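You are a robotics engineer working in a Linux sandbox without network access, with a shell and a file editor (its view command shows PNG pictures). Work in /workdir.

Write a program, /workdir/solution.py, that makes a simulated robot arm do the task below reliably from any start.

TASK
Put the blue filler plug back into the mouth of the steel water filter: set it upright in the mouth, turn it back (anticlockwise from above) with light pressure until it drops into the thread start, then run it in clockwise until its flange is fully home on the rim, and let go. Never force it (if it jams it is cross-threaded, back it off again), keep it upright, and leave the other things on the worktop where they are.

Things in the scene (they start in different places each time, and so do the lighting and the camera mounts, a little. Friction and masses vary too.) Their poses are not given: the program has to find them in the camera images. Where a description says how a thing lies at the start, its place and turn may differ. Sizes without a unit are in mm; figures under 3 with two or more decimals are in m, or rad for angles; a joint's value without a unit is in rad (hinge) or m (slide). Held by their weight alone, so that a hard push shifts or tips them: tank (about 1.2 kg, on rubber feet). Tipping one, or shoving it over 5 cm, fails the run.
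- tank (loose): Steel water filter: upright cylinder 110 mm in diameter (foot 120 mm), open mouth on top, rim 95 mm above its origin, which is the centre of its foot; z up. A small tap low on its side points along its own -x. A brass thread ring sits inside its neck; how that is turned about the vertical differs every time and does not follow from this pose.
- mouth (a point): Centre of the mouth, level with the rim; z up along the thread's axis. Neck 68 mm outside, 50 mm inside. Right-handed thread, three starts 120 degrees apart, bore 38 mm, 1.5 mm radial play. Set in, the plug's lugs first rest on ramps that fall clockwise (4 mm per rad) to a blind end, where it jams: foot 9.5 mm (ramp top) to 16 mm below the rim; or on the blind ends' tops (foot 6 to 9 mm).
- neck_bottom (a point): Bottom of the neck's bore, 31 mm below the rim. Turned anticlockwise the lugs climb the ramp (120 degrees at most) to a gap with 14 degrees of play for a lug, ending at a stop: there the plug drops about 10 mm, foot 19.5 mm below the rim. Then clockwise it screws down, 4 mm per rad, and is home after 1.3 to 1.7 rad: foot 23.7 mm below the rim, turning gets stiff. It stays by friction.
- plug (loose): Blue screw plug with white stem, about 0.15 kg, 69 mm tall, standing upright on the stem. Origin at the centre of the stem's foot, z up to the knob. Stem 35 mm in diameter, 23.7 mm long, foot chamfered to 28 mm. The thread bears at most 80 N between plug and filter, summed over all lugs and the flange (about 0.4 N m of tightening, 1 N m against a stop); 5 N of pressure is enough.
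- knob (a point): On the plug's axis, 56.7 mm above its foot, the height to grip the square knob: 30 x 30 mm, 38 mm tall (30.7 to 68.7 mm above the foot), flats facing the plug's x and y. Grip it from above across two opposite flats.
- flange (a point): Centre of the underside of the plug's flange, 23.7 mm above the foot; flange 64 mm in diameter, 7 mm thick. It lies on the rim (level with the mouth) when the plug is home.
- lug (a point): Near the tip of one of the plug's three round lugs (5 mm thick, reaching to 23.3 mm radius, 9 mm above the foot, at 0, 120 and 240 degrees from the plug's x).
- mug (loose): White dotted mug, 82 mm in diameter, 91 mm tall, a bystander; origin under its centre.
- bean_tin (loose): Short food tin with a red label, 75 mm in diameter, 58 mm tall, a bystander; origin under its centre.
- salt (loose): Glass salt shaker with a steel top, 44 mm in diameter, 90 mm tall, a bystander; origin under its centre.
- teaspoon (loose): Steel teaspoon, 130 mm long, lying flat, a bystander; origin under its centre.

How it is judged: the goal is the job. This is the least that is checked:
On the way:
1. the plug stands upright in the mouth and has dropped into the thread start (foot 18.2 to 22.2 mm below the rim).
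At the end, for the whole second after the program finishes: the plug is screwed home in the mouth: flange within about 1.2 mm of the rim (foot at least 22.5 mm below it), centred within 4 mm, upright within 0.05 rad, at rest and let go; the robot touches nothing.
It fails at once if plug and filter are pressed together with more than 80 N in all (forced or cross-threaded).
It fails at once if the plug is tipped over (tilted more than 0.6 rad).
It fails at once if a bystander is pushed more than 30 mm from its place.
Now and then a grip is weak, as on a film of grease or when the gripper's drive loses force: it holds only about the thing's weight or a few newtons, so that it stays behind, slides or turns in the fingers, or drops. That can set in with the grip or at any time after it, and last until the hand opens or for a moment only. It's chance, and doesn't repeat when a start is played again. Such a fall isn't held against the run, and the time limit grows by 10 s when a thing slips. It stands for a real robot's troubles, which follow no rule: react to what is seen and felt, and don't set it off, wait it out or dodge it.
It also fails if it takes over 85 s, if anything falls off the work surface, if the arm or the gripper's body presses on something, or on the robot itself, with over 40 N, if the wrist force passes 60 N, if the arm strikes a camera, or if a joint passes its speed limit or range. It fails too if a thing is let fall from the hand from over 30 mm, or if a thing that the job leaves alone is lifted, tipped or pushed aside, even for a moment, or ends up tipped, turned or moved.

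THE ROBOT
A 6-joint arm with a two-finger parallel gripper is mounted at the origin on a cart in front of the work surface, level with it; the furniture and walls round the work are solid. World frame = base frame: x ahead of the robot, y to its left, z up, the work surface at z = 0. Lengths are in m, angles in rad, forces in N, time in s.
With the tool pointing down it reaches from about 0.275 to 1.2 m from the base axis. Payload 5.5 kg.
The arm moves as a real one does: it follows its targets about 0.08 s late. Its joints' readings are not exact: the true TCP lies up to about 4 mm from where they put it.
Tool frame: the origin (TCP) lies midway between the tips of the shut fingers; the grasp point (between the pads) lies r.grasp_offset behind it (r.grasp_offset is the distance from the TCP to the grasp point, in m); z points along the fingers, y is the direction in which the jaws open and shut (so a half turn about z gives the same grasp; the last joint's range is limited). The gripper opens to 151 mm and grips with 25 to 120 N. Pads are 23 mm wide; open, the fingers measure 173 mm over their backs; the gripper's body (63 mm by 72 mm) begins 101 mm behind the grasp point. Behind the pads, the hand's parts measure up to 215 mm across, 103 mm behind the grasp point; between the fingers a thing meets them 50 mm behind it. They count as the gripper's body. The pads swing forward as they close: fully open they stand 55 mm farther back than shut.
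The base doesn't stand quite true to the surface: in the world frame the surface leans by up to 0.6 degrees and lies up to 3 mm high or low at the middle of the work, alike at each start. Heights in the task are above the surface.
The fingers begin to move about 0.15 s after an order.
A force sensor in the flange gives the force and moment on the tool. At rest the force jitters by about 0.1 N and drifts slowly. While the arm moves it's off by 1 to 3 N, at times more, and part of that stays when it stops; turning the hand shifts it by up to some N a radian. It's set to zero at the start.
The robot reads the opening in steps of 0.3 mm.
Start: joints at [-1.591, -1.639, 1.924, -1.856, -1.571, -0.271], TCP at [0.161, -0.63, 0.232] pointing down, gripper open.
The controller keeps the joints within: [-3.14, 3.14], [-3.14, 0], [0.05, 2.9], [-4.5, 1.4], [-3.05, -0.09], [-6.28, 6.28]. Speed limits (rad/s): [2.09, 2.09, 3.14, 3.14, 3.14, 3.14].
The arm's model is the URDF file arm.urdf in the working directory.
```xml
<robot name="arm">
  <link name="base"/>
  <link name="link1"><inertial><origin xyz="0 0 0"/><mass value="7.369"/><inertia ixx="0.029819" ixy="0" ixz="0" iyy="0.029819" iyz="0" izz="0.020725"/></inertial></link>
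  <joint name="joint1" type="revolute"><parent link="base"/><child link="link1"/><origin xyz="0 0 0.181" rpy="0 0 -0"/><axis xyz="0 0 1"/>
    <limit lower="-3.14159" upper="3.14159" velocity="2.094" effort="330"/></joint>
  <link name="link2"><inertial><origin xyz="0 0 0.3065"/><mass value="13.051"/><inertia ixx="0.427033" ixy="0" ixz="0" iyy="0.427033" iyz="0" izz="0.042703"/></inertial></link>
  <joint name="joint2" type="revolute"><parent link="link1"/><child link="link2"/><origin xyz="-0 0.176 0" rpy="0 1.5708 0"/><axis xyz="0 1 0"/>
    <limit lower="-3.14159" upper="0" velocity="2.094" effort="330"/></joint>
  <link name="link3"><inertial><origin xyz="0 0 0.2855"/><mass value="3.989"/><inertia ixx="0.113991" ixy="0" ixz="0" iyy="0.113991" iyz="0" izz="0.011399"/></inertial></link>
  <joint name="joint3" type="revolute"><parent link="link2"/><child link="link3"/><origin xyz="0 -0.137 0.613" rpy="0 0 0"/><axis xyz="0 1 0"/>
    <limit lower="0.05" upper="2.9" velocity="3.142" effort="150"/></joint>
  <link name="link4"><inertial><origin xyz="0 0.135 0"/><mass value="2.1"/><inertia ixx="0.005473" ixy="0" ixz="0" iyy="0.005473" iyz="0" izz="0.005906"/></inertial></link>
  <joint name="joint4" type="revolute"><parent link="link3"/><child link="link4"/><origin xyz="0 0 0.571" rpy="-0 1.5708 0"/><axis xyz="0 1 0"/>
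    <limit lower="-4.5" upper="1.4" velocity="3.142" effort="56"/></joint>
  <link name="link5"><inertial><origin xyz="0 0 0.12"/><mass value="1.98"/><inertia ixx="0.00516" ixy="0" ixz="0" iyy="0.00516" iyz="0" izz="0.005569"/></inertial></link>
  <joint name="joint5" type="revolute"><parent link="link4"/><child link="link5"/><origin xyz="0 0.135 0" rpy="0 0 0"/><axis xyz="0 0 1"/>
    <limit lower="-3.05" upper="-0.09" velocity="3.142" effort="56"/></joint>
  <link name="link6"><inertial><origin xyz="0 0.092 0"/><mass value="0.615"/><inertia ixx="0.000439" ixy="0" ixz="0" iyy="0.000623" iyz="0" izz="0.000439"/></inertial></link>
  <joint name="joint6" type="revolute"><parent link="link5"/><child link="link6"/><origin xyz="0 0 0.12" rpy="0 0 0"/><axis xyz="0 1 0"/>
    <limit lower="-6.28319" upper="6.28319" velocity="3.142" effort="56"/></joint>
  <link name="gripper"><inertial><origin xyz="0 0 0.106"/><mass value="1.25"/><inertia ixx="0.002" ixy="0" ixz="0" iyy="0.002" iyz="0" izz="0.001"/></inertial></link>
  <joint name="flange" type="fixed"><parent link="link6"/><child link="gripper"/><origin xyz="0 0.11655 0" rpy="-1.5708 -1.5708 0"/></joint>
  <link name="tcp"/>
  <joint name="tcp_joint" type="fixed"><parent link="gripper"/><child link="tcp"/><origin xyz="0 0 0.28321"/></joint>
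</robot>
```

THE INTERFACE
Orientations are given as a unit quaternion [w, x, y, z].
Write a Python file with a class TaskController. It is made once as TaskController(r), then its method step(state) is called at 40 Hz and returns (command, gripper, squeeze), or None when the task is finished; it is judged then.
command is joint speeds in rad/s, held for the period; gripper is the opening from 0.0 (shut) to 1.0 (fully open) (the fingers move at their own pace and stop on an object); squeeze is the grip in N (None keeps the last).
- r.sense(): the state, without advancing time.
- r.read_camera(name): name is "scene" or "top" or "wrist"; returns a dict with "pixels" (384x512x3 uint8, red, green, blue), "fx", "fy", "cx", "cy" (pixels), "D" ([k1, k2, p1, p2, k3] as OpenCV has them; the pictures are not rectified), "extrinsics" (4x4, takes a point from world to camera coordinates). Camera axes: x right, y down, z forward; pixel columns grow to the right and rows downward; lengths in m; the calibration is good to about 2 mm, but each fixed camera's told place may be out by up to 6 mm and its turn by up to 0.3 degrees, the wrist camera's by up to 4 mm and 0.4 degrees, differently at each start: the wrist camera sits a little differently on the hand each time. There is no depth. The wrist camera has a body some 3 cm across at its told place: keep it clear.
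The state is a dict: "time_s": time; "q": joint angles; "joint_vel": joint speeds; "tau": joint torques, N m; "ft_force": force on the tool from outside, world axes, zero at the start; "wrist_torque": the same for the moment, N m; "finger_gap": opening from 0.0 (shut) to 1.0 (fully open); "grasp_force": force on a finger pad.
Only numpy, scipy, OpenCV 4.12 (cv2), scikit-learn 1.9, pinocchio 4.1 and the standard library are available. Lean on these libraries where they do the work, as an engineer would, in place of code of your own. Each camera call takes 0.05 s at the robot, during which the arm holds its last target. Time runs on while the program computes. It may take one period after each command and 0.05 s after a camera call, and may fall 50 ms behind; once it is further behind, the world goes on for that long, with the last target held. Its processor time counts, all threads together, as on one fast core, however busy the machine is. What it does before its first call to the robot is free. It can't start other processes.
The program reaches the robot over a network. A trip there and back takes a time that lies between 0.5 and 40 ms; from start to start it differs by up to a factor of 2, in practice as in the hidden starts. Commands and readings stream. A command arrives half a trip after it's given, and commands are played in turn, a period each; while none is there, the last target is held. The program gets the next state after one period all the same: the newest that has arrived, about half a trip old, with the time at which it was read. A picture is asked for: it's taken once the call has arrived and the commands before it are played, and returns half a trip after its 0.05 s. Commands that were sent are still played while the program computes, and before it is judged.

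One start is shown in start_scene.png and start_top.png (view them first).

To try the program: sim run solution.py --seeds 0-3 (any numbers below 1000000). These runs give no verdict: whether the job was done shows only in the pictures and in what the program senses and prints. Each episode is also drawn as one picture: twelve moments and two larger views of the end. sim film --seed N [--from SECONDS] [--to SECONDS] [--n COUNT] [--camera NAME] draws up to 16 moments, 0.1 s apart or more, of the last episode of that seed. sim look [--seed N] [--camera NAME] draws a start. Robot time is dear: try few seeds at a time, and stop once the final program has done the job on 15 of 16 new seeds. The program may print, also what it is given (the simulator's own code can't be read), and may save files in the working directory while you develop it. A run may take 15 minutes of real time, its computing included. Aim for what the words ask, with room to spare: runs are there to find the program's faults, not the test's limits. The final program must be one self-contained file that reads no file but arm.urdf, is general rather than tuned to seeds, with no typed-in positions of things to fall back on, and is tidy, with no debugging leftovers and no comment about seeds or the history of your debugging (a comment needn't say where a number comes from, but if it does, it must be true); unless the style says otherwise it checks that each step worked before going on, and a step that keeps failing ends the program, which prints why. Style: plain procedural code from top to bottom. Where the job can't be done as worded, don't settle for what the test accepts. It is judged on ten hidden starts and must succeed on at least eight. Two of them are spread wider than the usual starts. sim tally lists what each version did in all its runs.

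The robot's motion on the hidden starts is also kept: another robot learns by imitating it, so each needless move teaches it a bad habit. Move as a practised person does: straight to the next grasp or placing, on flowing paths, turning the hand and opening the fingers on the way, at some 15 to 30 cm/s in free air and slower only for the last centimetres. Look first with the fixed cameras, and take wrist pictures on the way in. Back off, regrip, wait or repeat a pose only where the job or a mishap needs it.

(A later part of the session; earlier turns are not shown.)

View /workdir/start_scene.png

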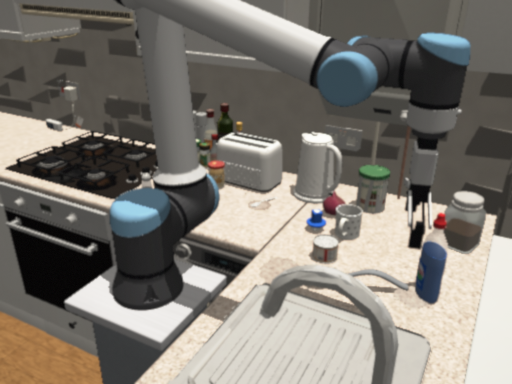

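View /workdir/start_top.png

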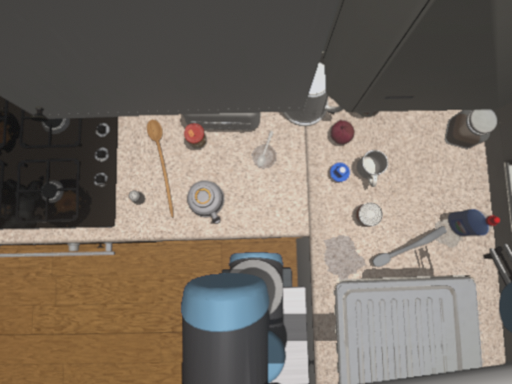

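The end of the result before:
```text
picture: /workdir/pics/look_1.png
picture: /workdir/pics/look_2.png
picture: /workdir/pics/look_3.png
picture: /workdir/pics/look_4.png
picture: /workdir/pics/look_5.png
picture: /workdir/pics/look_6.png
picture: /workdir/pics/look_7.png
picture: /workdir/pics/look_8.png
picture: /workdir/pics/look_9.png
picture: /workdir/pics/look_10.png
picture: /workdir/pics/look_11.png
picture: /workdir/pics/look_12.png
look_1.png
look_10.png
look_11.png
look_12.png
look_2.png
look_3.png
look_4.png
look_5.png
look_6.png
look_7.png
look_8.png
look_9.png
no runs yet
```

```bash
cd /workdir; python3 -c "
import cv2,numpy as np
im=[cv2.imread(f'pics/look_{i}.png') for i in range(1,13)]
print([i.shape for i in im])
cv2.imwrite('m.png',np.vstack([np.hstack(im[3*i:3*i+3]) for i in range(4)]))"
```

View /workdir/m.png

```text
[(384, 512, 3), (384, 512, 3), (384, 512, 3), (384, 512, 3), (384, 512, 3), (384, 512, 3), (384, 512, 3), (384, 512, 3), (384, 512, 3), (384, 512, 3), (384, 512, 3), (384, 512, 3)]
```

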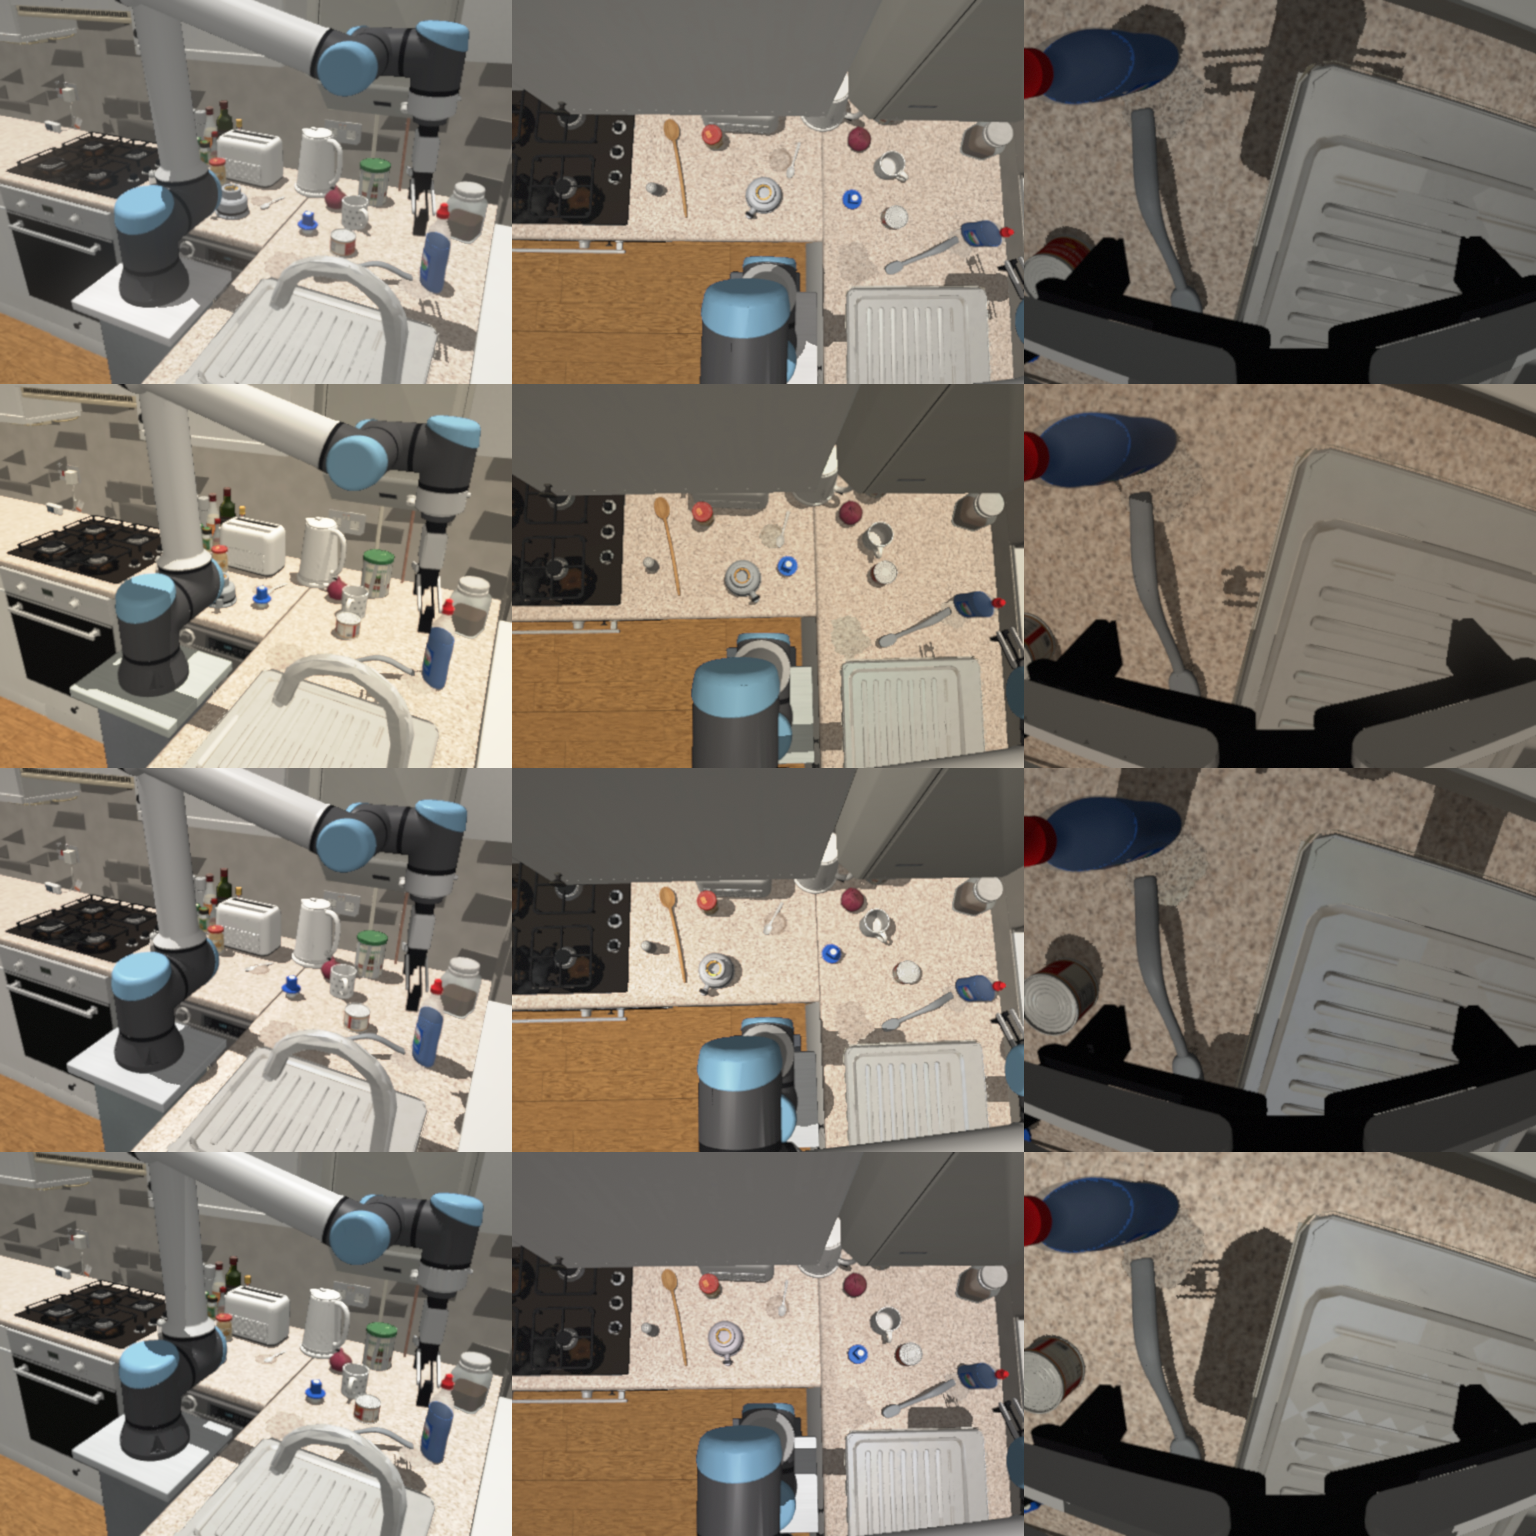

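```bash
cd /workdir; mkdir -p d; cat > probe.py <<'E'
import pickle, numpy as np, time,os
np.set_printoptions(precision=4,suppress=True)
class TaskController:
    def __init__(s,r):
        s.r=r
        print([a for a in dir(r) if not a.startswith('_')], r.grasp_offset)
        st=r.sense(); print(st)
        d={n:r.read_camera(n) for n in('scene','top','wrist')}
        for n in d: print(n,{k:v for k,v in d[n].items() if k!='pixels'}, np.linalg.inv(d[n]['extrinsics']))
        d['state']=st
        pickle.dump(d,open(f'd/p{len(os.listdir("d"))}.pkl','wb'))
    def step(s,st): return None
E
sim run probe.py --seeds 0-1; ls d
```

```text
seed 0: ran (1.45 s)
  peaks (forces smoothed over 0.04 s; joint_speed as a share of its limit): {'wrist_N': 0.03, 'joint_speed': 0.0}
  printed:
    ['IKError', 'grasp_offset', 'read_camera', 'sense'] 0.018
    {'time_s': 0.0, 'q': array([-1.591 , -1.6387,  1.9242, -1.8563, -1.5708, -0.271 ]), 'joint_vel': array([ 0.0015, -0.0007, -0.0027, -0.0008, -0.0021, -0.0001]), 'tau': array([  0.2463, -40.2168, -47.2127,  -4.5973,   0.0308,   0.0216]), 'ft_force': array([0., 0., 0.]), 'wrist_torque': array([-0.0001, -0.0011,  0.0007]), 'grasp_force': 0.0, 'finger_gap': 1.0003846153846154}
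    scene {'fx': 484.4841751749855, 'fy': 484.4841751749855, 'cx': 246.76234216201408, 'cy': 193.82193613504342, 'D': array([0.0648, 0.    , 0.    , 0.    , 0.    ]), 'extrinsics': array([[ 0.466 , -0.8841, -0.036 , -0.2563],
           [-0.4134, -0.1815, -0.8923,  0.2548],
           [ 0.7823,  0.4307, -0.45  ,  1.3481],
           [ 0.    ,  0.    ,  0.    ,  1.    ]])} [[ 0.466  -0.4134  0.7823 -0.8298]
     [-0.8841 -0.1815  0.4307 -0.761 ]
     [-0.036  -0.8923 -0.45    0.8248]
     [ 0.      0.      0.      1.    ]]
    top {'fx': 422.4442227566503, 'fy': 422.4442227566503, 'cx': 260.98931653263134, 'cy': 183.72932023278756, 'D': array([-0.0471,  0.    ,  0.    ,  0.    ,  0.    ]), 'extrinsics': array([[ 0.0028, -0.9997,  0.0233, -0.0189],
           [-0.9896, -0.0062, -0.1437,  0.4972],
           [ 0.1438, -0.0226, -0.9894,  1.3253],
           [ 0.    ,  0.    ,  0.    ,  1.    ]])} [[ 0.0028 -0.9896  0.1438  0.3016]
     [-0.9997 -0.0062 -0.0226  0.0141]
     [ 0.0233 -0.1437 -0.9894  1.3831]
     [ 0.      0.      0.      1.    ]]
    wrist {'fx': 420.3546558760952, 'fy': 420.3546558760952, 'cx': 259.2867167887718, 'cy': 191.89113460756843, 'D': array([-0.1446,  0.    ,  0.    ,  0.    ,  0.    ]), 'extrinsics': array([[-0.9686, -0.2486, -0.0017,  0.0046],
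           [-0.2355,  0.9155,  0.3262,  0.5493],
           [-0.0795,  0.3164, -0.9453,  0.6717],
           [ 0.    ,  0.    ,  0.    ,  1.    ]])} [[-0.9686 -0.2355 -0.0795  0.1873]
     [-0.2486  0.9155  0.3164 -0.7142]
     [-0.0017  0.3262 -0.9453  0.4558]
     [ 0.      0.      0.      1.    ]]
seed 1: ran (1.46 s)
  peaks (forces smoothed over 0.04 s; joint_speed as a share of its limit): {'wrist_N': 0.03, 'joint_speed': 0.0}
  printed:
    ['IKError', 'grasp_offset', 'read_camera', 'sense'] 0.018
    {'time_s': 0.0, 'q': array([-1.591 , -1.6387,  1.9242, -1.8563, -1.5708, -0.271 ]), 'joint_vel': array([-0.0004,  0.0006, -0.0023,  0.0002,  0.0031,  0.0023]), 'tau': array([  0.258 , -40.2877, -47.1859,  -4.5893,   0.0905,   0.0503]), 'ft_force': array([0., 0., 0.]), 'wrist_torque': array([0.0129, 0.0086, 0.0048]), 'grasp_force': 0.0, 'finger_gap': 1.0003846153846154}
    scene {'fx': 484.4841751749855, 'fy': 484.4841751749855, 'cx': 246.76234216201408, 'cy': 193.82193613504342, 'D': array([0.0648, 0.    , 0.    , 0.    , 0.    ]), 'extrinsics': array([[ 0.4782, -0.8782, -0.0108, -0.2542],
           [-0.3972, -0.2053, -0.8945,  0.2645],
           [ 0.7833,  0.432 , -0.447 ,  1.328 ],
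           [ 0.    ,  0.    ,  0.    ,  1.    ]])} [[ 0.4782 -0.3972  0.7833 -0.8136]
     [-0.8782 -0.2053  0.432  -0.7426]
     [-0.0108 -0.8945 -0.447   0.8274]
     [ 0.      0.      0.      1.    ]]
    top {'fx': 422.4442227566503, 'fy': 422.4442227566503, 'cx': 260.98931653263134, 'cy': 183.72932023278756, 'D': array([-0.0471,  0.    ,  0.    ,  0.    ,  0.    ]), 'extrinsics': array([[-0.0189, -0.9995,  0.0254, -0.0259],
           [-0.9927,  0.0157, -0.1199,  0.4643],
           [ 0.1194, -0.0275, -0.9925,  1.3323],
           [ 0.    ,  0.    ,  0.    ,  1.    ]])} [[-0.0189 -0.9927  0.1194  0.3013]
     [-0.9995  0.0157 -0.0275  0.0035]
     [ 0.0254 -0.1199 -0.9925  1.3786]
     [ 0.      0.      0.      1.    ]]
    wrist {'fx': 420.3546558760952, 'fy': 420.3546558760952, 'cx': 259.2867167887718, 'cy': 191.89113460756843, 'D': array([-0.1446,  0.    ,  0.    ,  0.    ,  0.    ]), 'extrinsics': array([[-0.9686, -0.2486, -0.0017,  0.0046],
           [-0.2355,  0.9155,  0.3262,  0.5493],
           [-0.0795,  0.3164, -0.9453,  0.6717],
           [ 0.    ,  0.    ,  0.    ,  1.    ]])} [[-0.9686 -0.2355 -0.0795  0.1873]
     [-0.2486  0.9155  0.3164 -0.7142]
     [-0.0017  0.3262 -0.9453  0.4558]
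     [ 0.      0.      0.      1.    ]]
2 run
p0.pkl
p1.pkl
```

```bash
cd /workdir; cat > u.py <<'E'
import pickle,numpy as np,cv2,pinocchio as pin
np.set_printoptions(precision=4,suppress=True,linewidth=160)
M=pin.buildModelFromUrdf('arm.urdf');Dt=M.createData();F=M.getFrameId('tcp')
def fk(q):
    pin.framesForwardKinematics(M,Dt,np.array(q,float));return Dt.oMf[F].homogeneous.copy()
def K(c): return np.array([[c['fx'],0,c['cx']],[0,c['fy'],c['cy']],[0,0,1]])
def proj(c,P):
    E=c['extrinsics'];P=np.asarray(P,float).reshape(-1,3)@E[:3,:3].T+E[:3,3]
    x=P[:,:2]/P[:,2:];r2=(x**2).sum(1,keepdims=True);x=x*(1+c['D'][0]*r2)
    return x*[c['fx'],c['fy']]+[c['cx'],c['cy']]
def back(c,uv,z):
    x=cv2.undistortPoints(np.array(uv,float).reshape(-1,1,2),K(c),c['D']).reshape(-1,2)
    T=np.linalg.inv(c['extrinsics']);d=np.c_[x,np.ones(len(x))]@T[:3,:3].T
    return T[:3,3]+d*((z-T[2,3])/d[:,2:])
def ortho(c,x0,x1,y0,y1,z,res):
    X,Y=np.meshgrid(np.arange(x1,x0,-res),np.arange(y1,y0,-res),indexing='ij')
    uv=proj(c,np.stack([X,Y,X*0+z],-1)).reshape(*X.shape,2).astype('f4')
    return cv2.remap(c['pixels'],uv[...,0],uv[...,1],cv2.INTER_CUBIC)[...,::-1]
E
python3 -c "
from u import *
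d=pickle.load(open('d/p0.pkl','rb'))
T=fk(d['state']['q']);print(T);print(np.linalg.inv(T)@np.linalg.inv(d['wrist']['extrinsics']))
c=d['top']
print(back(c,[[252,192]],.095),back(c,[[340,198]],.03),back(c,[[200,112],[300,115],[200,240],[310,240]],0))
print(back(c,[[200,112],[310,110],[345,110]],.5))
e=pickle.load(open('d/p1.pkl','rb'))
cv2.imwrite('m.png',np.vstack([cv2.resize(x['top']['pixels'][100:260,130:430,::-1],None,fx=5,fy=5,interpolation=cv2.INTER_CUBIC) for x in (d,e)]))
cv2.imwrite('m2.png',cv2.resize(d['scene']['pixels'][:,:,::-1],None,fx=3,fy=3,interpolation=cv2.INTER_CUBIC))
"
```

View /workdir/m.png

View /workdir/m2.png

```text
[[ 0.2482 -0.9687 -0.      0.1613]
 [-0.9687 -0.2482  0.     -0.6297]
 [-0.      0.     -1.      0.232 ]
 [ 0.      0.      0.      1.    ]]
[[ 0.0004 -0.9453 -0.3262  0.0883]
 [ 1.      0.001  -0.0015 -0.0042]
 [ 0.0017 -0.3262  0.9453 -0.2238]
 [ 0.      0.      0.      1.    ]]
[[ 0.4308 -0.0042  0.095 ]] [[ 0.4132 -0.2879  0.03  ]] [[ 0.7126  0.1651  0.    ]
 [ 0.6982 -0.1706  0.    ]
 [ 0.2873  0.1657  0.    ]
 [ 0.2805 -0.1906  0.    ]]
[[ 0.5634  0.1065  0.5   ]
 [ 0.5651 -0.1294  0.5   ]
 [ 0.5645 -0.2054  0.5   ]]
```

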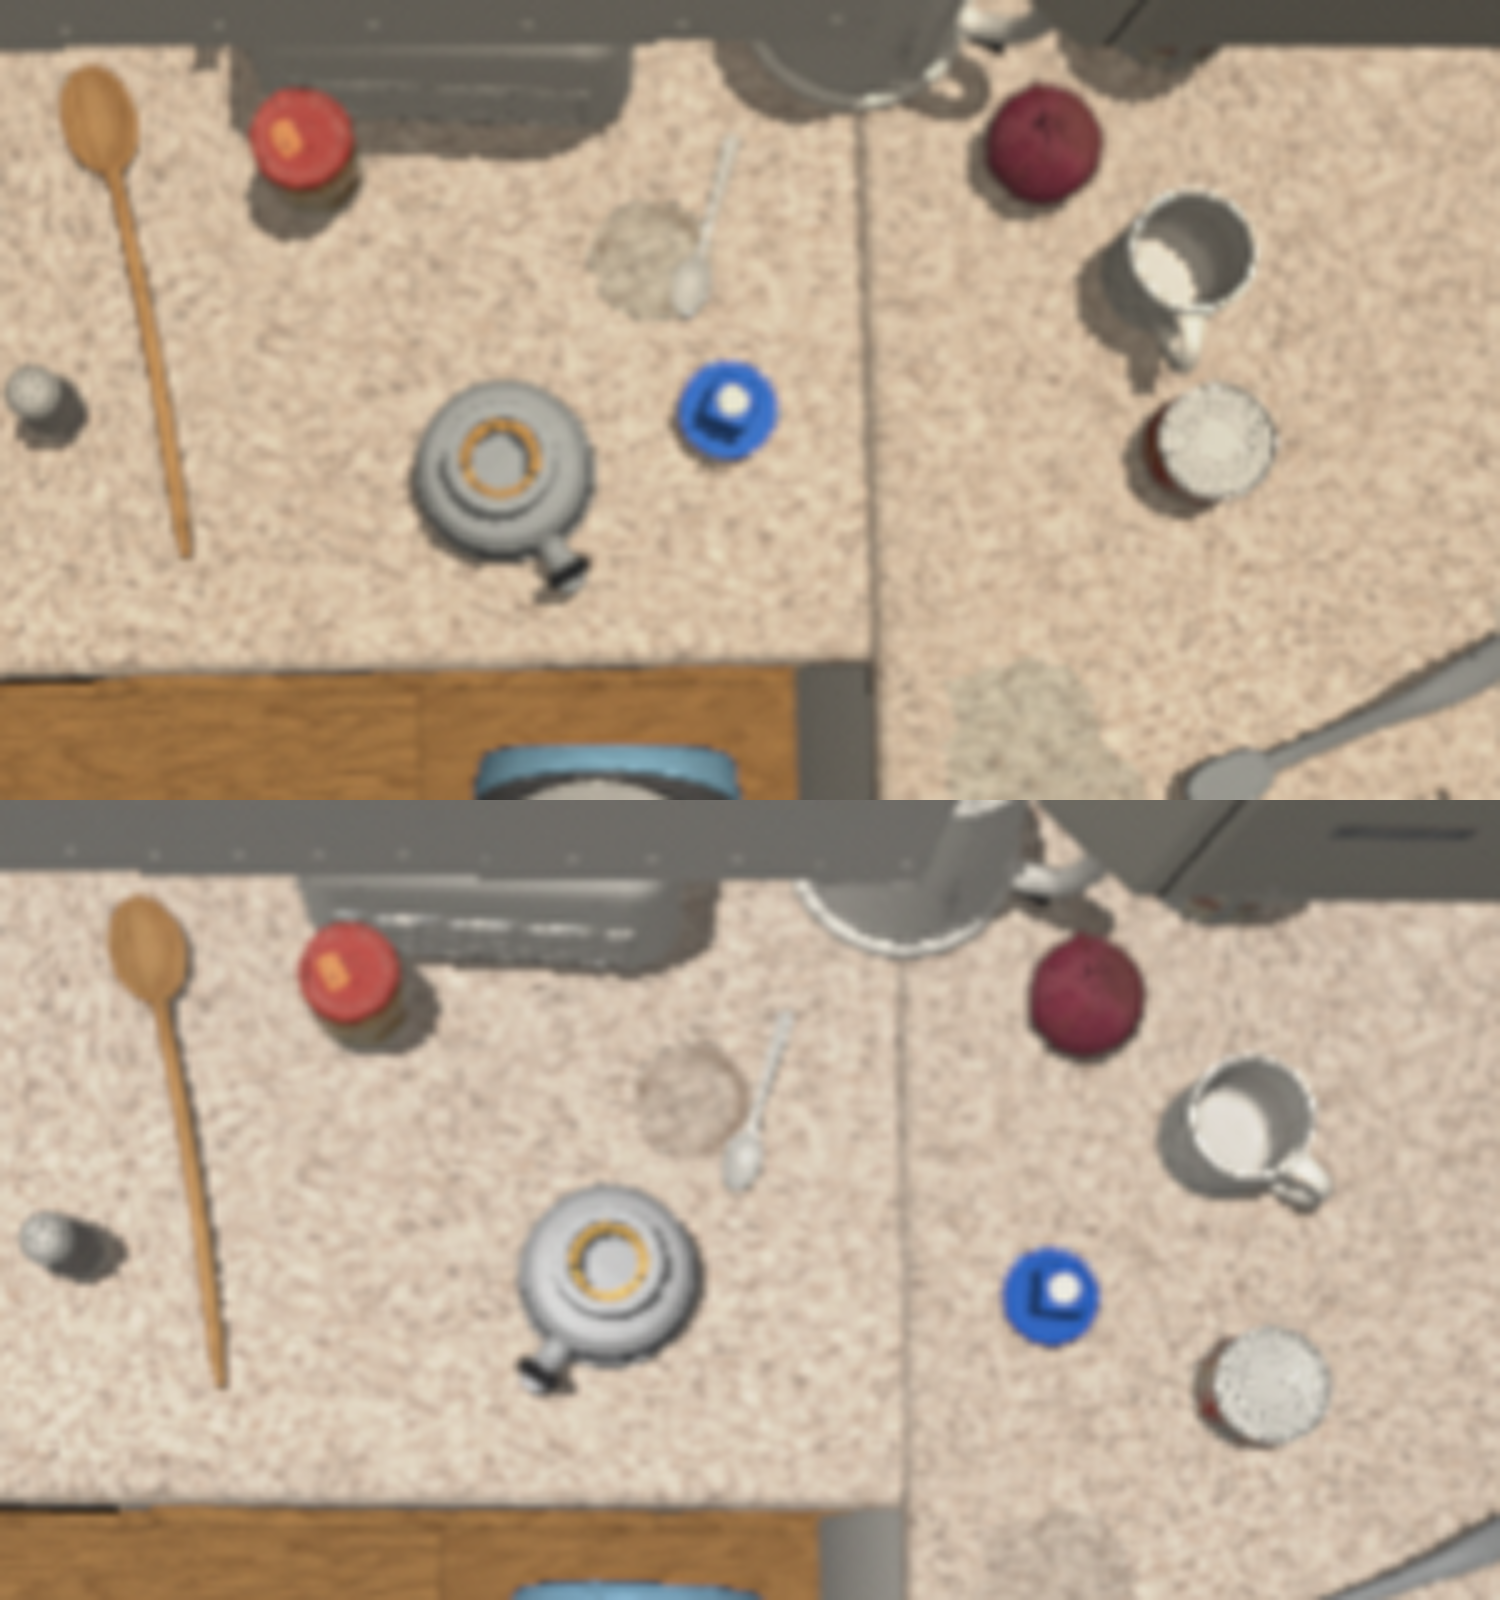

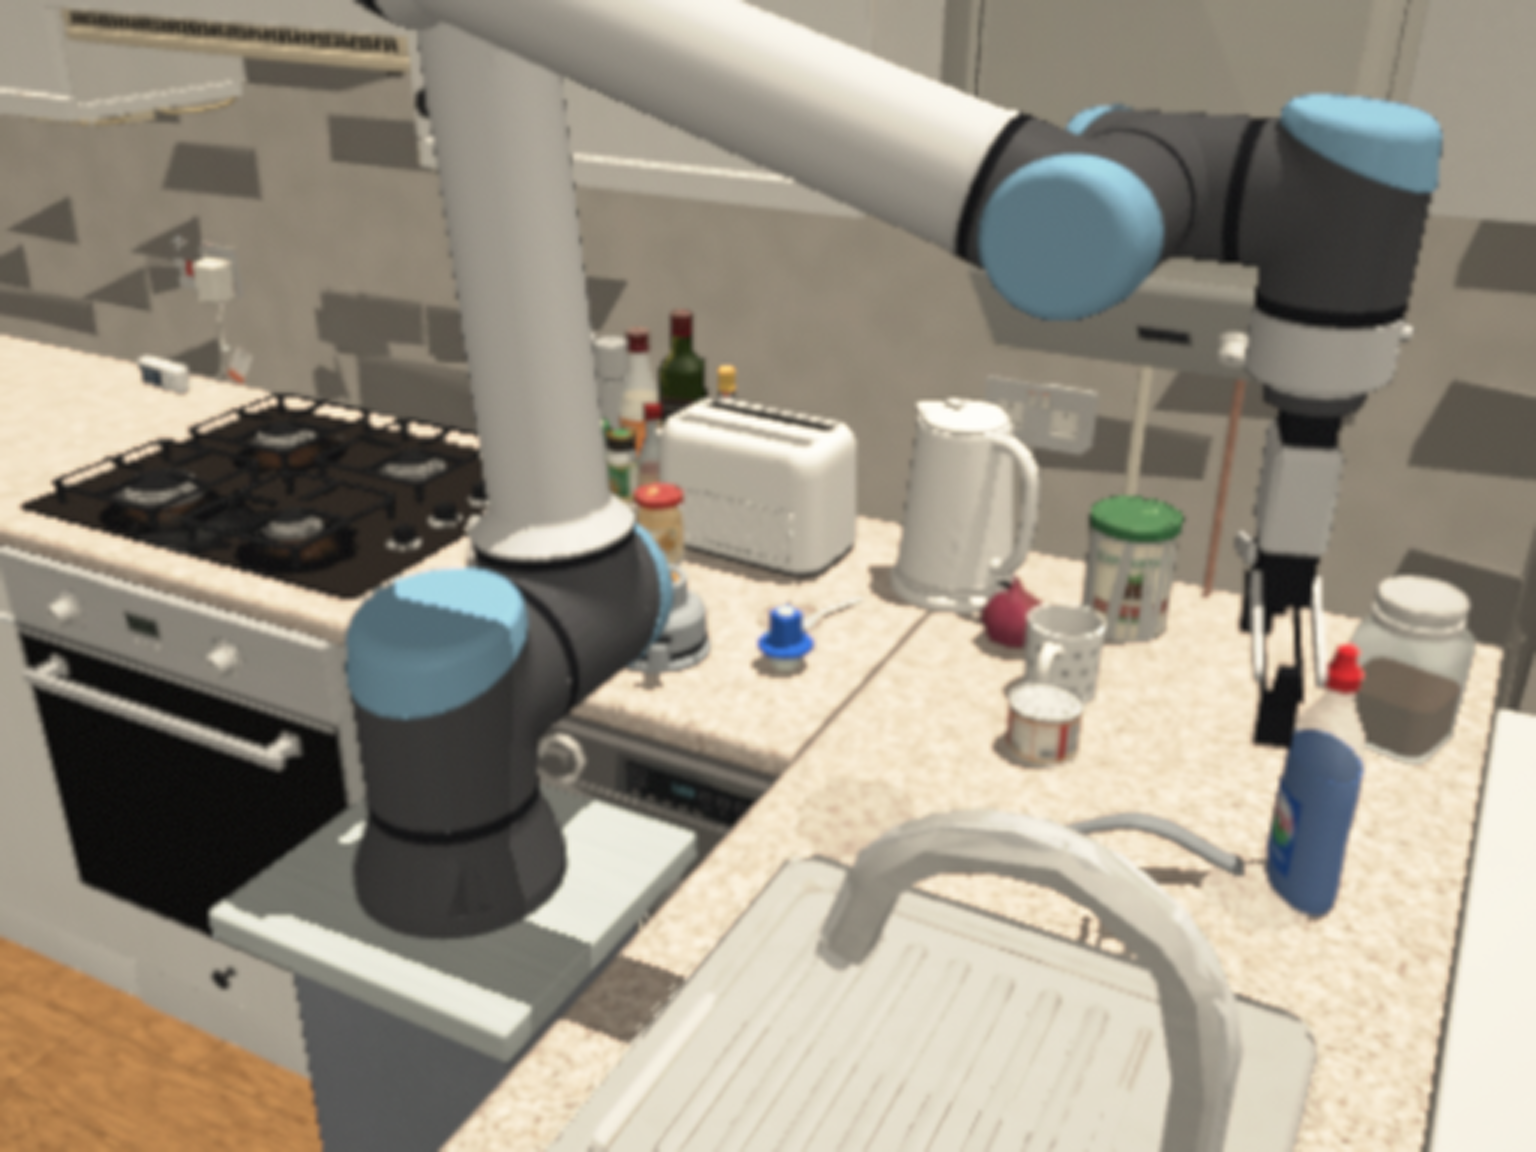

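```bash
cd /workdir; for s in $(seq 10 39); do sim look --seed $s --camera top; done >/dev/null; python3 -c "
from u import *
im=[cv2.imread(f'pics/look_{i}.png')[100:260,120:440] for i in range(13,43)]
cv2.imwrite('m.png',np.vstack([np.hstack(im[5*i:5*i+5]) for i in range(6)]))
d=pickle.load(open('d/p0.pkl','rb'))
def ray(c,uv):
    T=np.linalg.inv(c['extrinsics']);p=back(c,[uv],0)[0];v=p-T[:3,3];return T[:3,3],v
for uvs,uvt in [((573/3,152/3),(200,109)),((800/3,178/3),(290,108)),((1250/3,268/3),(400,109))]:
  o,v=ray(d['top'],uvt);o2,v2=ray(d['scene'],uvs)
  t=np.linalg.solve(np.c_[v[[0,2]],-v2[[0,2]]],(o2-o)[[0,2]]);print(o2+t[1]*v2)
print(back(d['top'],[[460,221],[488,219]],0.0),back(d['top'],[[487,219]],0.25),proj(d['scene'],back(d['top'],[[487,219]],0.25))*3)
"
```

View /workdir/m.png

```text
[0.561  0.2213 0.5295]
[ 0.5623 -0.0599  0.5253]
[ 0.5722 -0.5133  0.4791]
[[ 0.3317 -0.6952  0.    ]
 [ 0.3362 -0.7928  0.    ]] [[ 0.3299 -0.6455  0.25  ]] [[1314.5962  633.3873]]
```

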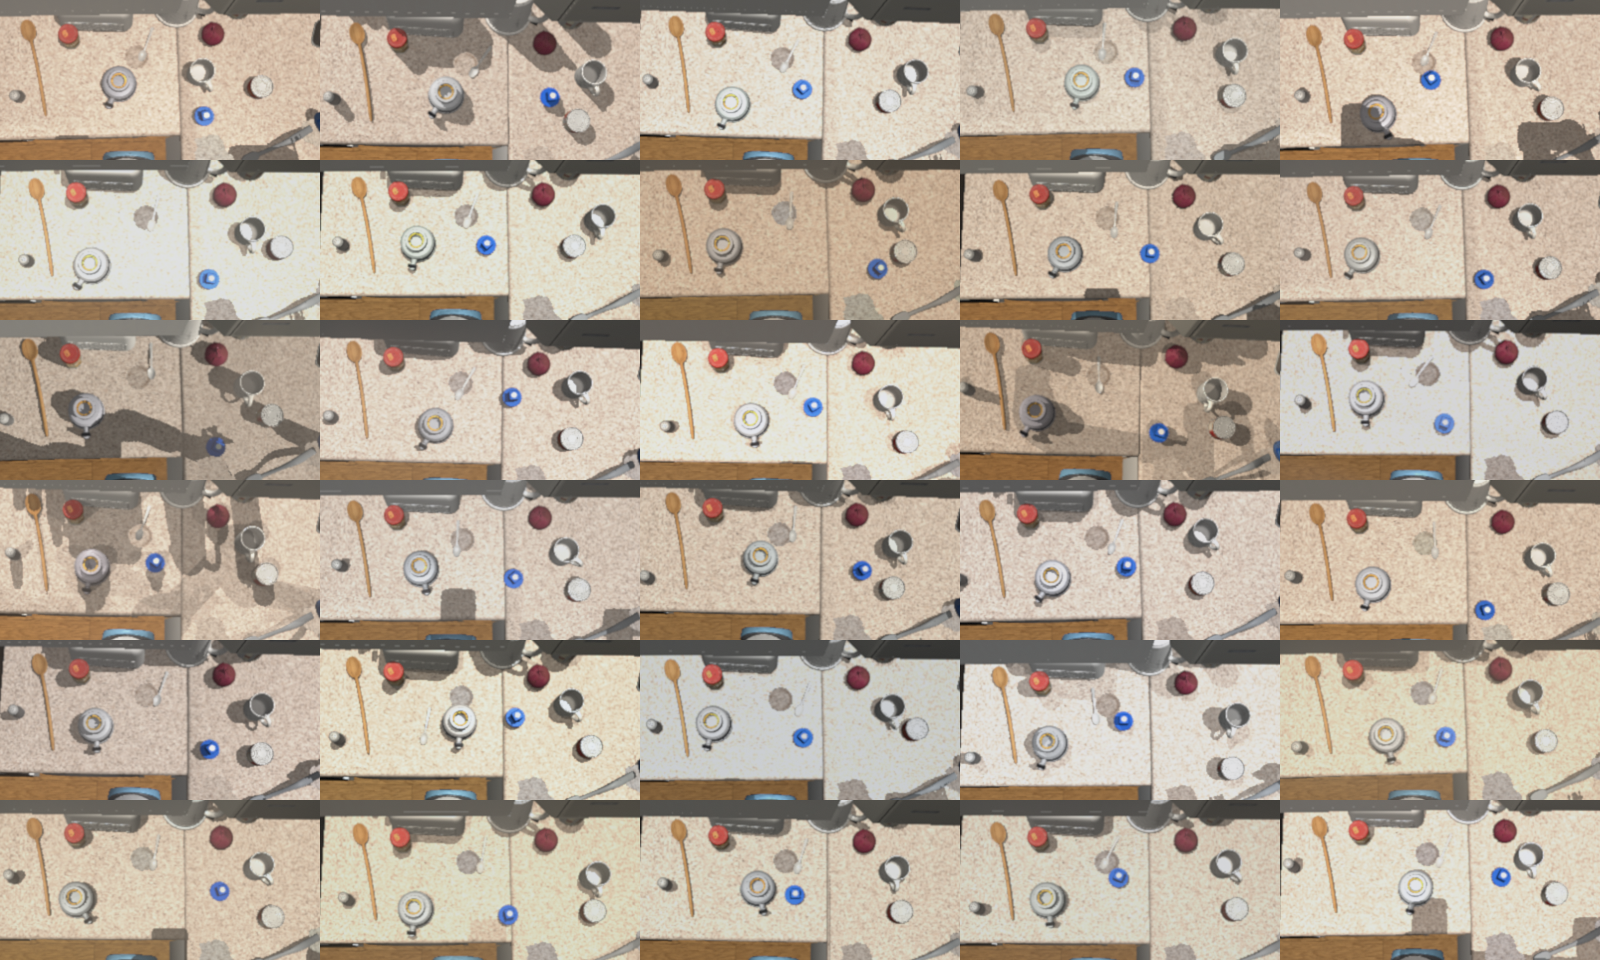

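```bash
cd /workdir; cat > t1.py <<'E'
from u import *
import time
def plan_view(cam,centre,half,z,res):
    gx=centre[0]+np.arange(-half[0],half[0]+res/2,res);gy=centre[1]+np.arange(-half[1],half[1]+res/2,res)
    X,Y=np.meshgrid(gx,gy)
    uv=proj(cam,np.stack([X,Y,X*0+z],-1)).reshape(*X.shape,2).astype('f4')
    return cv2.remap(cam['pixels'],uv[...,0],uv[...,1],cv2.INTER_LINEAR,borderMode=cv2.BORDER_REPLICATE),gx,gy
def ring_score(img,radii,res):
    f=np.log(img.astype('f4')+20)
    gx=cv2.Sobel(f,-1,1,0)/8;gy=cv2.Sobel(f,-1,0,1)/8
    n=(gx*gx+gy*gy).sum(2)+3*.02**2
    c=(gx*gx-gy*gy).sum(2)/n;s=(2*gx*gy).sum(2)/n
    k=int(max(radii)/res)+3
    x,y=np.meshgrid(np.arange(-k,k+1),np.arange(-k,k+1));a=2*np.arctan2(y,x)
    w=0
    for r in radii:
        b=np.exp(-.5*((np.hypot(x,y)-r/res)/.8)**2);w=w+b/b.sum()/len(radii)
    return cv2.filter2D(c,-1,w*np.cos(a))+cv2.filter2D(s,-1,w*np.sin(a))
c=pickle.load(open('d/p0.pkl','rb'))['top']
out=[]
for i in range(13,43):
    c['pixels']=cv2.imread(f'pics/look_{i}.png')[...,::-1].copy()
    t=time.time()
    a,gx,gy=plan_view(c,(.45,0),(.25,.55),.095,.003);b,_,_=plan_view(c,(.45,0),(.25,.55),.05,.003)
    s1=ring_score(a,[.019,.025,.034],.003);s2=ring_score(b,[.055],.003);S=(np.maximum(s1,0)*np.maximum(s2,0))**.5
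    j,k=np.unravel_index(S.argmax(),S.shape);m=S.max();p=[gx[k],gy[j],.095];aa=s1[j,k],s2[j,k]
    S[max(j-10,0):j+10,max(k-10,0):k+10]=0
    t=time.time()-t
    f=a.astype('f4');blue=((f[...,2]-f[...,0])/(f[...,2]+f[...,0]+20))
    a,_,_=plan_view(c,(.45,0),(.25,.55),.035,.003);f=a.astype('f4');blue=((f[...,2]-f[...,0])/(f[...,2]+f[...,0]+20))
    n,lab,st,ce=cv2.connectedComponentsWithStats((blue>.15).astype('u1'))
    print(i,np.array(p),round(m,2),round(S.max(),2),np.array(aa),round(t,3),[(int(st[q,4]),int(st[q,2]),int(st[q,3]),round(float(blue[lab==q].mean()),2)) for q in range(1,n) if st[q,4]>30])
    im=c['pixels'][...,::-1].copy();cv2.circle(im,tuple(proj(c,p)[0].round().astype(int)),2,(0,0,255),-1);out.append(im[100:260,120:440])
cv2.imwrite('m.png',np.vstack([np.hstack(out[5*i:5*i+5]) for i in range(6)]))
E
python3 t1.py
```

View /workdir/m.png

```text
13 [0.464 0.038 0.095] 0.74 0.42 [0.7383 0.7496] 0.031 [(292, 20, 21, 0.3), (45, 5, 18, 0.16)]
14 [0.428 0.014 0.095] 0.62 0.35 [0.6214 0.6247] 0.028 [(314, 21, 21, 0.45), (277, 9, 53, 0.19)]
15 [0.401 0.119 0.095] 0.69 0.35 [0.6209 0.7663] 0.028 [(300, 21, 21, 0.37), (279, 12, 51, 0.2)]
16 [0.464 0.029 0.095] 0.7 0.33 [0.6901 0.7036] 0.029 [(298, 20, 20, 0.32), (175, 11, 38, 0.18)]
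17 [0.374 0.107 0.095] 0.56 0.41 [0.4741 0.6652] 0.031 [(295, 21, 21, 0.43), (242, 9, 53, 0.17)]
18 [0.401 0.122 0.095] 0.68 0.37 [0.6304 0.7327] 0.03 [(317, 21, 21, 0.28), (223, 10, 51, 0.17)]
19 [0.461 0.107 0.095] 0.67 0.32 [0.6656 0.6778] 0.029 [(310, 21, 20, 0.43), (271, 12, 52, 0.19), (92, 3, 49, 0.18)]
20 [0.464 0.149 0.095] 0.7 0.35 [0.6602 0.7444] 0.029 [(265, 20, 21, 0.27)]
21 [0.434 0.08  0.095] 0.72 0.37 [0.6688 0.7646] 0.029 [(289, 21, 20, 0.4), (164, 11, 52, 0.16), (34, 4, 19, 0.15)]
22 [0.431 0.155 0.095] 0.73 0.39 [0.6891 0.7764] 0.029 [(295, 20, 21, 0.38), (150, 9, 41, 0.17)]
23 [0.449 0.143 0.095] 0.6 0.26 [0.6282 0.5686] 0.028 [(50, 10, 9, 0.25), (232, 9, 51, 0.18)]
24 [0.395 0.047 0.095] 0.7 0.38 [0.6771 0.7314] 0.029 [(297, 20, 21, 0.32), (232, 11, 49, 0.18)]
25 [0.413 0.059 0.095] 0.69 0.39 [0.6893 0.686 ] 0.03 [(301, 21, 20, 0.4), (241, 10, 51, 0.17)]
26 [0.443 0.17  0.095] 0.63 0.38 [0.6835 0.5747] 0.029 [(289, 21, 20, 0.42), (151, 6, 43, 0.16)]
27 [0.485 0.137 0.095] 0.67 0.39 [0.642  0.6982] 0.028 [(308, 21, 21, 0.28), (291, 11, 54, 0.2)]
28 [0.461 0.125 0.095] 0.66 0.37 [0.7072 0.6205] 0.03 [(268, 19, 20, 0.29), (174, 7, 46, 0.17)]
29 [0.455 0.095 0.095] 0.75 0.34 [0.7104 0.7844] 0.03 [(295, 20, 20, 0.33), (202, 11, 52, 0.17)]
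30 [0.479 0.032 0.095] 0.69 0.36 [0.7126 0.6585] 0.029 [(301, 20, 20, 0.43), (253, 11, 51, 0.19), (156, 4, 56, 0.18)]
31 [0.422 0.116 0.095] 0.71 0.36 [0.6766 0.7523] 0.03 [(310, 22, 21, 0.43), (303, 12, 54, 0.21)]
32 [0.401 0.119 0.095] 0.7 0.36 [0.6899 0.7185] 0.027 [(296, 20, 21, 0.41), (222, 9, 52, 0.17)]
33 [0.464 0.116 0.095] 0.56 0.36 [0.632  0.5024] 0.031 [(299, 20, 20, 0.4), (246, 12, 50, 0.19), (105, 5, 36, 0.15)]
34 [ 0.464 -0.025  0.095] 0.66 0.34 [0.6449 0.6832] 0.031 [(309, 21, 21, 0.37), (264, 12, 52, 0.18), (227, 6, 64, 0.17)]
35 [0.464 0.179 0.095] 0.71 0.43 [0.6829 0.7287] 0.03 [(321, 21, 21, 0.42), (308, 13, 53, 0.21)]
36 [0.404 0.131 0.095] 0.69 0.42 [0.725  0.6593] 0.03 [(308, 20, 20, 0.46), (279, 7, 53, 0.21)]
37 [0.428 0.074 0.095] 0.72 0.35 [0.7129 0.7177] 0.03 [(302, 21, 20, 0.28)]
38 [0.419 0.176 0.095] 0.71 0.36 [0.6827 0.7312] 0.031 [(281, 20, 20, 0.29), (65, 4, 23, 0.16)]
39 [0.389 0.11  0.095] 0.71 0.34 [0.6728 0.7419] 0.028 [(307, 21, 21, 0.32), (148, 7, 46, 0.16)]
40 [0.449 0.035 0.095] 0.72 0.35 [0.705  0.7314] 0.028 [(310, 21, 21, 0.43), (279, 12, 52, 0.19)]
41 [0.416 0.131 0.095] 0.7 0.37 [0.6868 0.7131] 0.028 [(319, 21, 21, 0.34), (239, 8, 51, 0.18)]
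42 [ 0.458 -0.016  0.095] 0.7 0.36 [0.6598 0.7503] 0.03 [(315, 21, 21, 0.43), (241, 11, 52, 0.18)]
```

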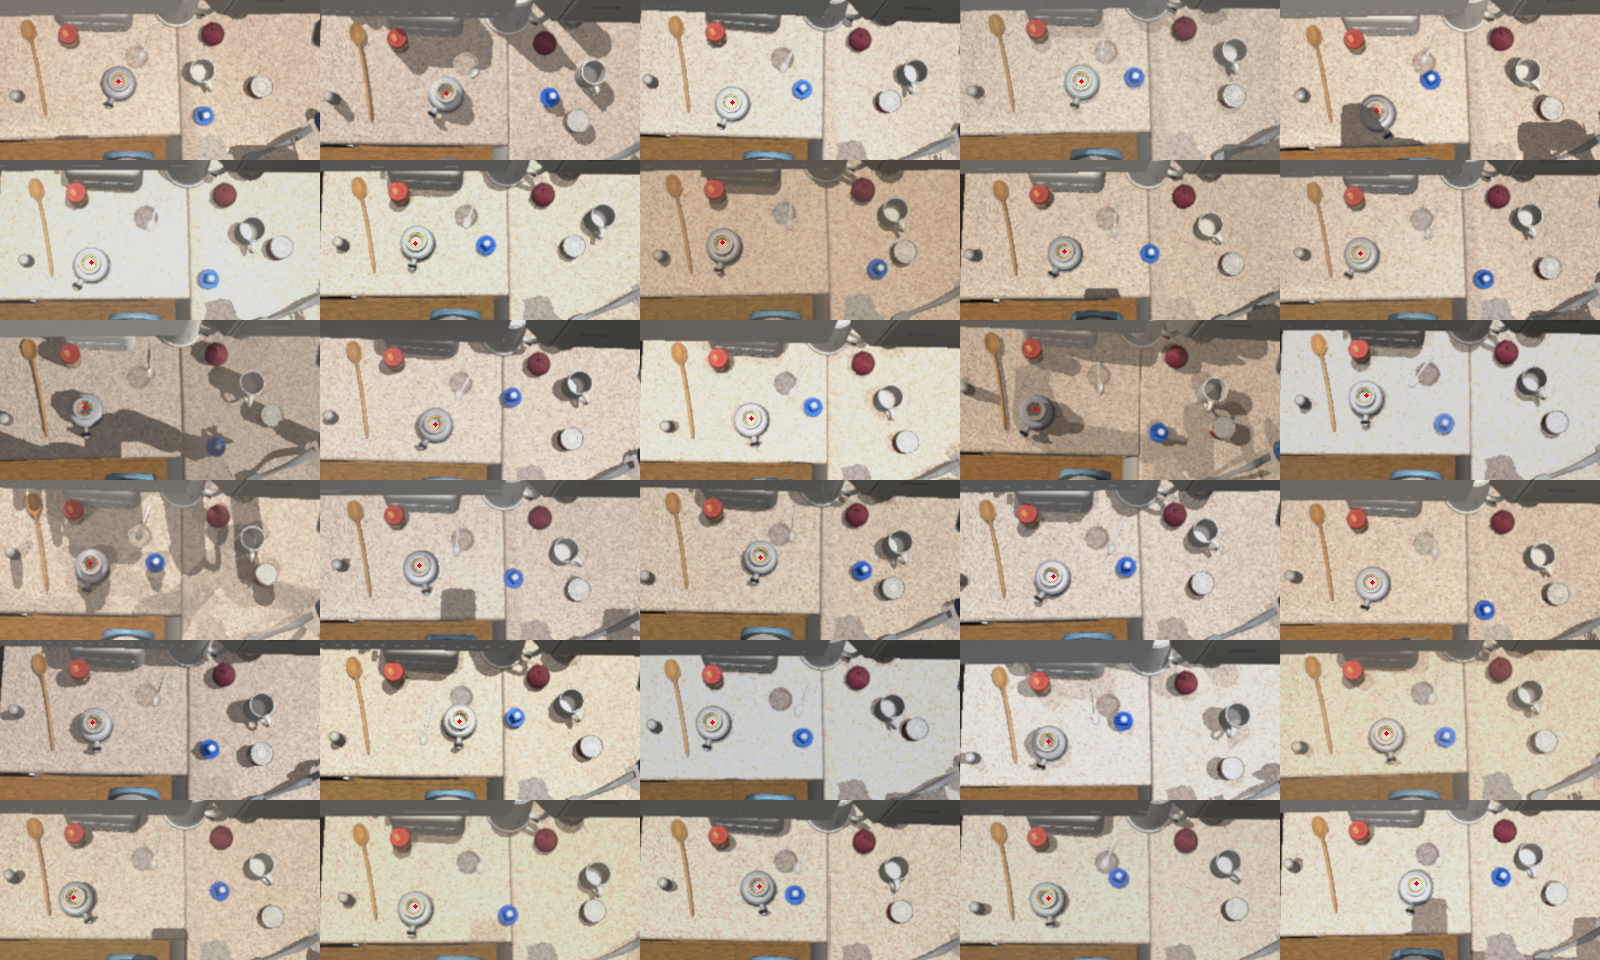

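```bash
cd /workdir; rm d/*.log 2>/dev/null; cat > explore.py <<'E'
import pickle, numpy as np, cv2, pinocchio as pin
DT=.025
M=pin.buildModelFromUrdf('arm.urdf');Dt=M.createData();F=M.getFrameId('tcp')
def fk(q):
    pin.framesForwardKinematics(M,Dt,q);return Dt.oMf[F].homogeneous.copy()
def proj(c,P):
    E=c['extrinsics'];P=np.asarray(P,float).reshape(-1,3)@E[:3,:3].T+E[:3,3]
    x=P[:,:2]/P[:,2:];r2=(x**2).sum(1,keepdims=True);x=x*(1+c['D'][0]*r2)
    return x*[c['fx'],c['fy']]+[c['cx'],c['cy']]
E
sed -n '3,17p' t1.py >> explore.py; cat >> explore.py <<'E'
def Rd(y): return np.array([[np.cos(y),np.sin(y),0],[np.sin(y),-np.cos(y),0],[0,0,-1]])
class TaskController:
    def __init__(s,r):
        s.r=r;s.st=r.sense();s.q=s.st['q'].copy();s.g=s.run();s.grip=1.;s.log=[];s.pics=[]
        T=fk(s.q);s.p=T[:3,3];s.y=np.arctan2(T[1,0],T[0,0])
    def step(s,st):
        s.st=st;s.log.append(dict(st,qc=s.q.copy()));return next(s.g,None)
    def cmd(s,p,y):
        q=s.q.copy()
        for _ in range(2):
            T=fk(q);e=np.r_[p-T[:3,3],pin.log3(Rd(y)@T[:3,:3].T)]
            q+=np.linalg.solve(pin.computeFrameJacobian(M,Dt,q,F,pin.LOCAL_WORLD_ALIGNED),e)
        v=(q-s.q)/DT;s.q=q;s.p=p;s.y=y;return v,s.grip,40
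    def move(s,p,y,T,pic=None):
        p0,y0=s.p,s.y;n=int(T/DT)
        for i in range(1,n+1):
            u=i/n;u=u**3*(10-15*u+6*u*u);yield s.cmd(p0+(np.array(p)-p0)*u,y0+(y-y0)*u)
            if pic and i==int(pic*n): s.pic('wrist')
    def pic(s,n):
        c=s.r.read_camera(n);c['name']=n;c['st']=s.st;c['qc']=s.q.copy();c['after']=s.r.sense();s.pics.append(c);return c
    def run(s):
        c=s.pic('top');s.pic('wrist')
        a,gx,gy=plan_view(c,(.45,0),(.25,.55),.095,.003);b,_,_=plan_view(c,(.45,0),(.25,.55),.05,.003)
        S=np.maximum(ring_score(a,[.019,.025,.034],.003),0)*np.maximum(ring_score(b,[.055],.003),0)
        j,k=np.unravel_index(S.argmax(),S.shape);tank=np.array([gx[k],gy[j],0])
        f=plan_view(c,(.45,0),(.25,.55),.035,.003)[0].astype('f4');blue=((f[...,2]-f[...,0])/(f[...,2]+f[...,0]+20))
        S=cv2.GaussianBlur(blue,(0,0),5)-cv2.GaussianBlur(blue,(0,0),10)
        j,k=np.unravel_index(S.argmax(),S.shape);plug=np.array([gx[k],gy[j],0]);print(tank,plug)
        s.grip=.35
        yield from s.move(plug+[0,0,.15],-.5,2.5,.7);s.pic('wrist')
        yield from s.move(plug+[0,0,.095],-.2,.7)
        for _ in range(8): yield s.cmd(s.p,s.y)
        s.pic('wrist');s.pic('scene')
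        s.grip=.2
        yield from s.move(plug+[0,0,.15],-.2,.7)
        yield from s.move(tank+[0,-.085,.15],.3,1.3,.7)
        for _ in range(8): yield s.cmd(s.p,s.y)
        s.pic('wrist')
        yield from s.move(tank+[0,-.085,.15],1.57,1.3)
        for _ in range(8): yield s.cmd(s.p,s.y)
        s.pic('wrist');s.pic('scene')
        pickle.dump(dict(tank=tank,plug=plug,pics=s.pics,log=s.log),open('d/e_%d_%d.pkl'%(tank[0]*1e3,tank[1]*1e3),'wb'))
E
sim run explore.py --seeds 20-20; sim run explore.py --seeds 14-15;  sim run explore.py --seeds 23-23; ls d
```

```text
seed 20: stopped at 0.10 s: the program stopped with an error, or used up its computing time (0.1 s)
  peaks (forces smoothed over 0.04 s; joint_speed as a share of its limit): {'wrist_N': 0.01, 'joint_speed': 0.0}
  printed:
    Traceback (most recent call last):
      File "/workdir/explore.py", line 31, in step
        s.st=st;s.log.append(dict(st,qc=s.q.copy()));return next(s.g,None)
                                                            ~~~~^^^^^^^^^^
      File "/workdir/explore.py", line 48, in run
        S=np.maximum(ring_score(a,[.019,.025,.034],.003),0)*np.maximum(ring_score(b,[.055],.003),0)
          ~~~~~~~~~~^^^^^^^^^^^^^^^^^^^^^^^^^^^^^^^^^^^^^^^
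    TypeError: '>=' not supported between instances of 'NoneType' and 'int'
1 run
seed 14: stopped at 0.10 s: the program stopped with an error, or used up its computing time (0.1 s)
  peaks (forces smoothed over 0.04 s; joint_speed as a share of its limit): {'wrist_N': 0.01, 'joint_speed': 0.0}
  printed:
    Traceback (most recent call last):
      File "/workdir/explore.py", line 31, in step
        s.st=st;s.log.append(dict(st,qc=s.q.copy()));return next(s.g,None)
                                                            ~~~~^^^^^^^^^^
      File "/workdir/explore.py", line 48, in run
        S=np.maximum(ring_score(a,[.019,.025,.034],.003),0)*np.maximum(ring_score(b,[.055],.003),0)
          ~~~~~~~~~~^^^^^^^^^^^^^^^^^^^^^^^^^^^^^^^^^^^^^^^
    TypeError: '>=' not supported between instances of 'NoneType' and 'int'
seed 15: stopped at 0.10 s: the program stopped with an error, or used up its computing time (0.1 s)
  peaks (forces smoothed over 0.04 s; joint_speed as a share of its limit): {'wrist_N': 0.01, 'joint_speed': 0.0}
  printed:
    Traceback (most recent call last):
      File "/workdir/explore.py", line 31, in step
        s.st=st;s.log.append(dict(st,qc=s.q.copy()));return next(s.g,None)
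                                                            ~~~~^^^^^^^^^^
      File "/workdir/explore.py", line 48, in run
        S=np.maximum(ring_score(a,[.019,.025,.034],.003),0)*np.maximum(ring_score(b,[.055],.003),0)
          ~~~~~~~~~~^^^^^^^^^^^^^^^^^^^^^^^^^^^^^^^^^^^^^^^
    TypeError: '>=' not supported between instances of 'NoneType' and 'int'
2 run
seed 23: stopped at 0.10 s: the program stopped with an error, or used up its computing time (0.1 s)
  peaks (forces smoothed over 0.04 s; joint_speed as a share of its limit): {'wrist_N': 0.01, 'joint_speed': 0.0}
  printed:
    Traceback (most recent call last):
      File "/workdir/explore.py", line 31, in step
        s.st=st;s.log.append(dict(st,qc=s.q.copy()));return next(s.g,None)
                                                            ~~~~^^^^^^^^^^
      File "/workdir/explore.py", line 48, in run
        S=np.maximum(ring_score(a,[.019,.025,.034],.003),0)*np.maximum(ring_score(b,[.055],.003),0)
          ~~~~~~~~~~^^^^^^^^^^^^^^^^^^^^^^^^^^^^^^^^^^^^^^^
    TypeError: '>=' not supported between instances of 'NoneType' and 'int'
1 run
p0.pkl
p1.pkl
```

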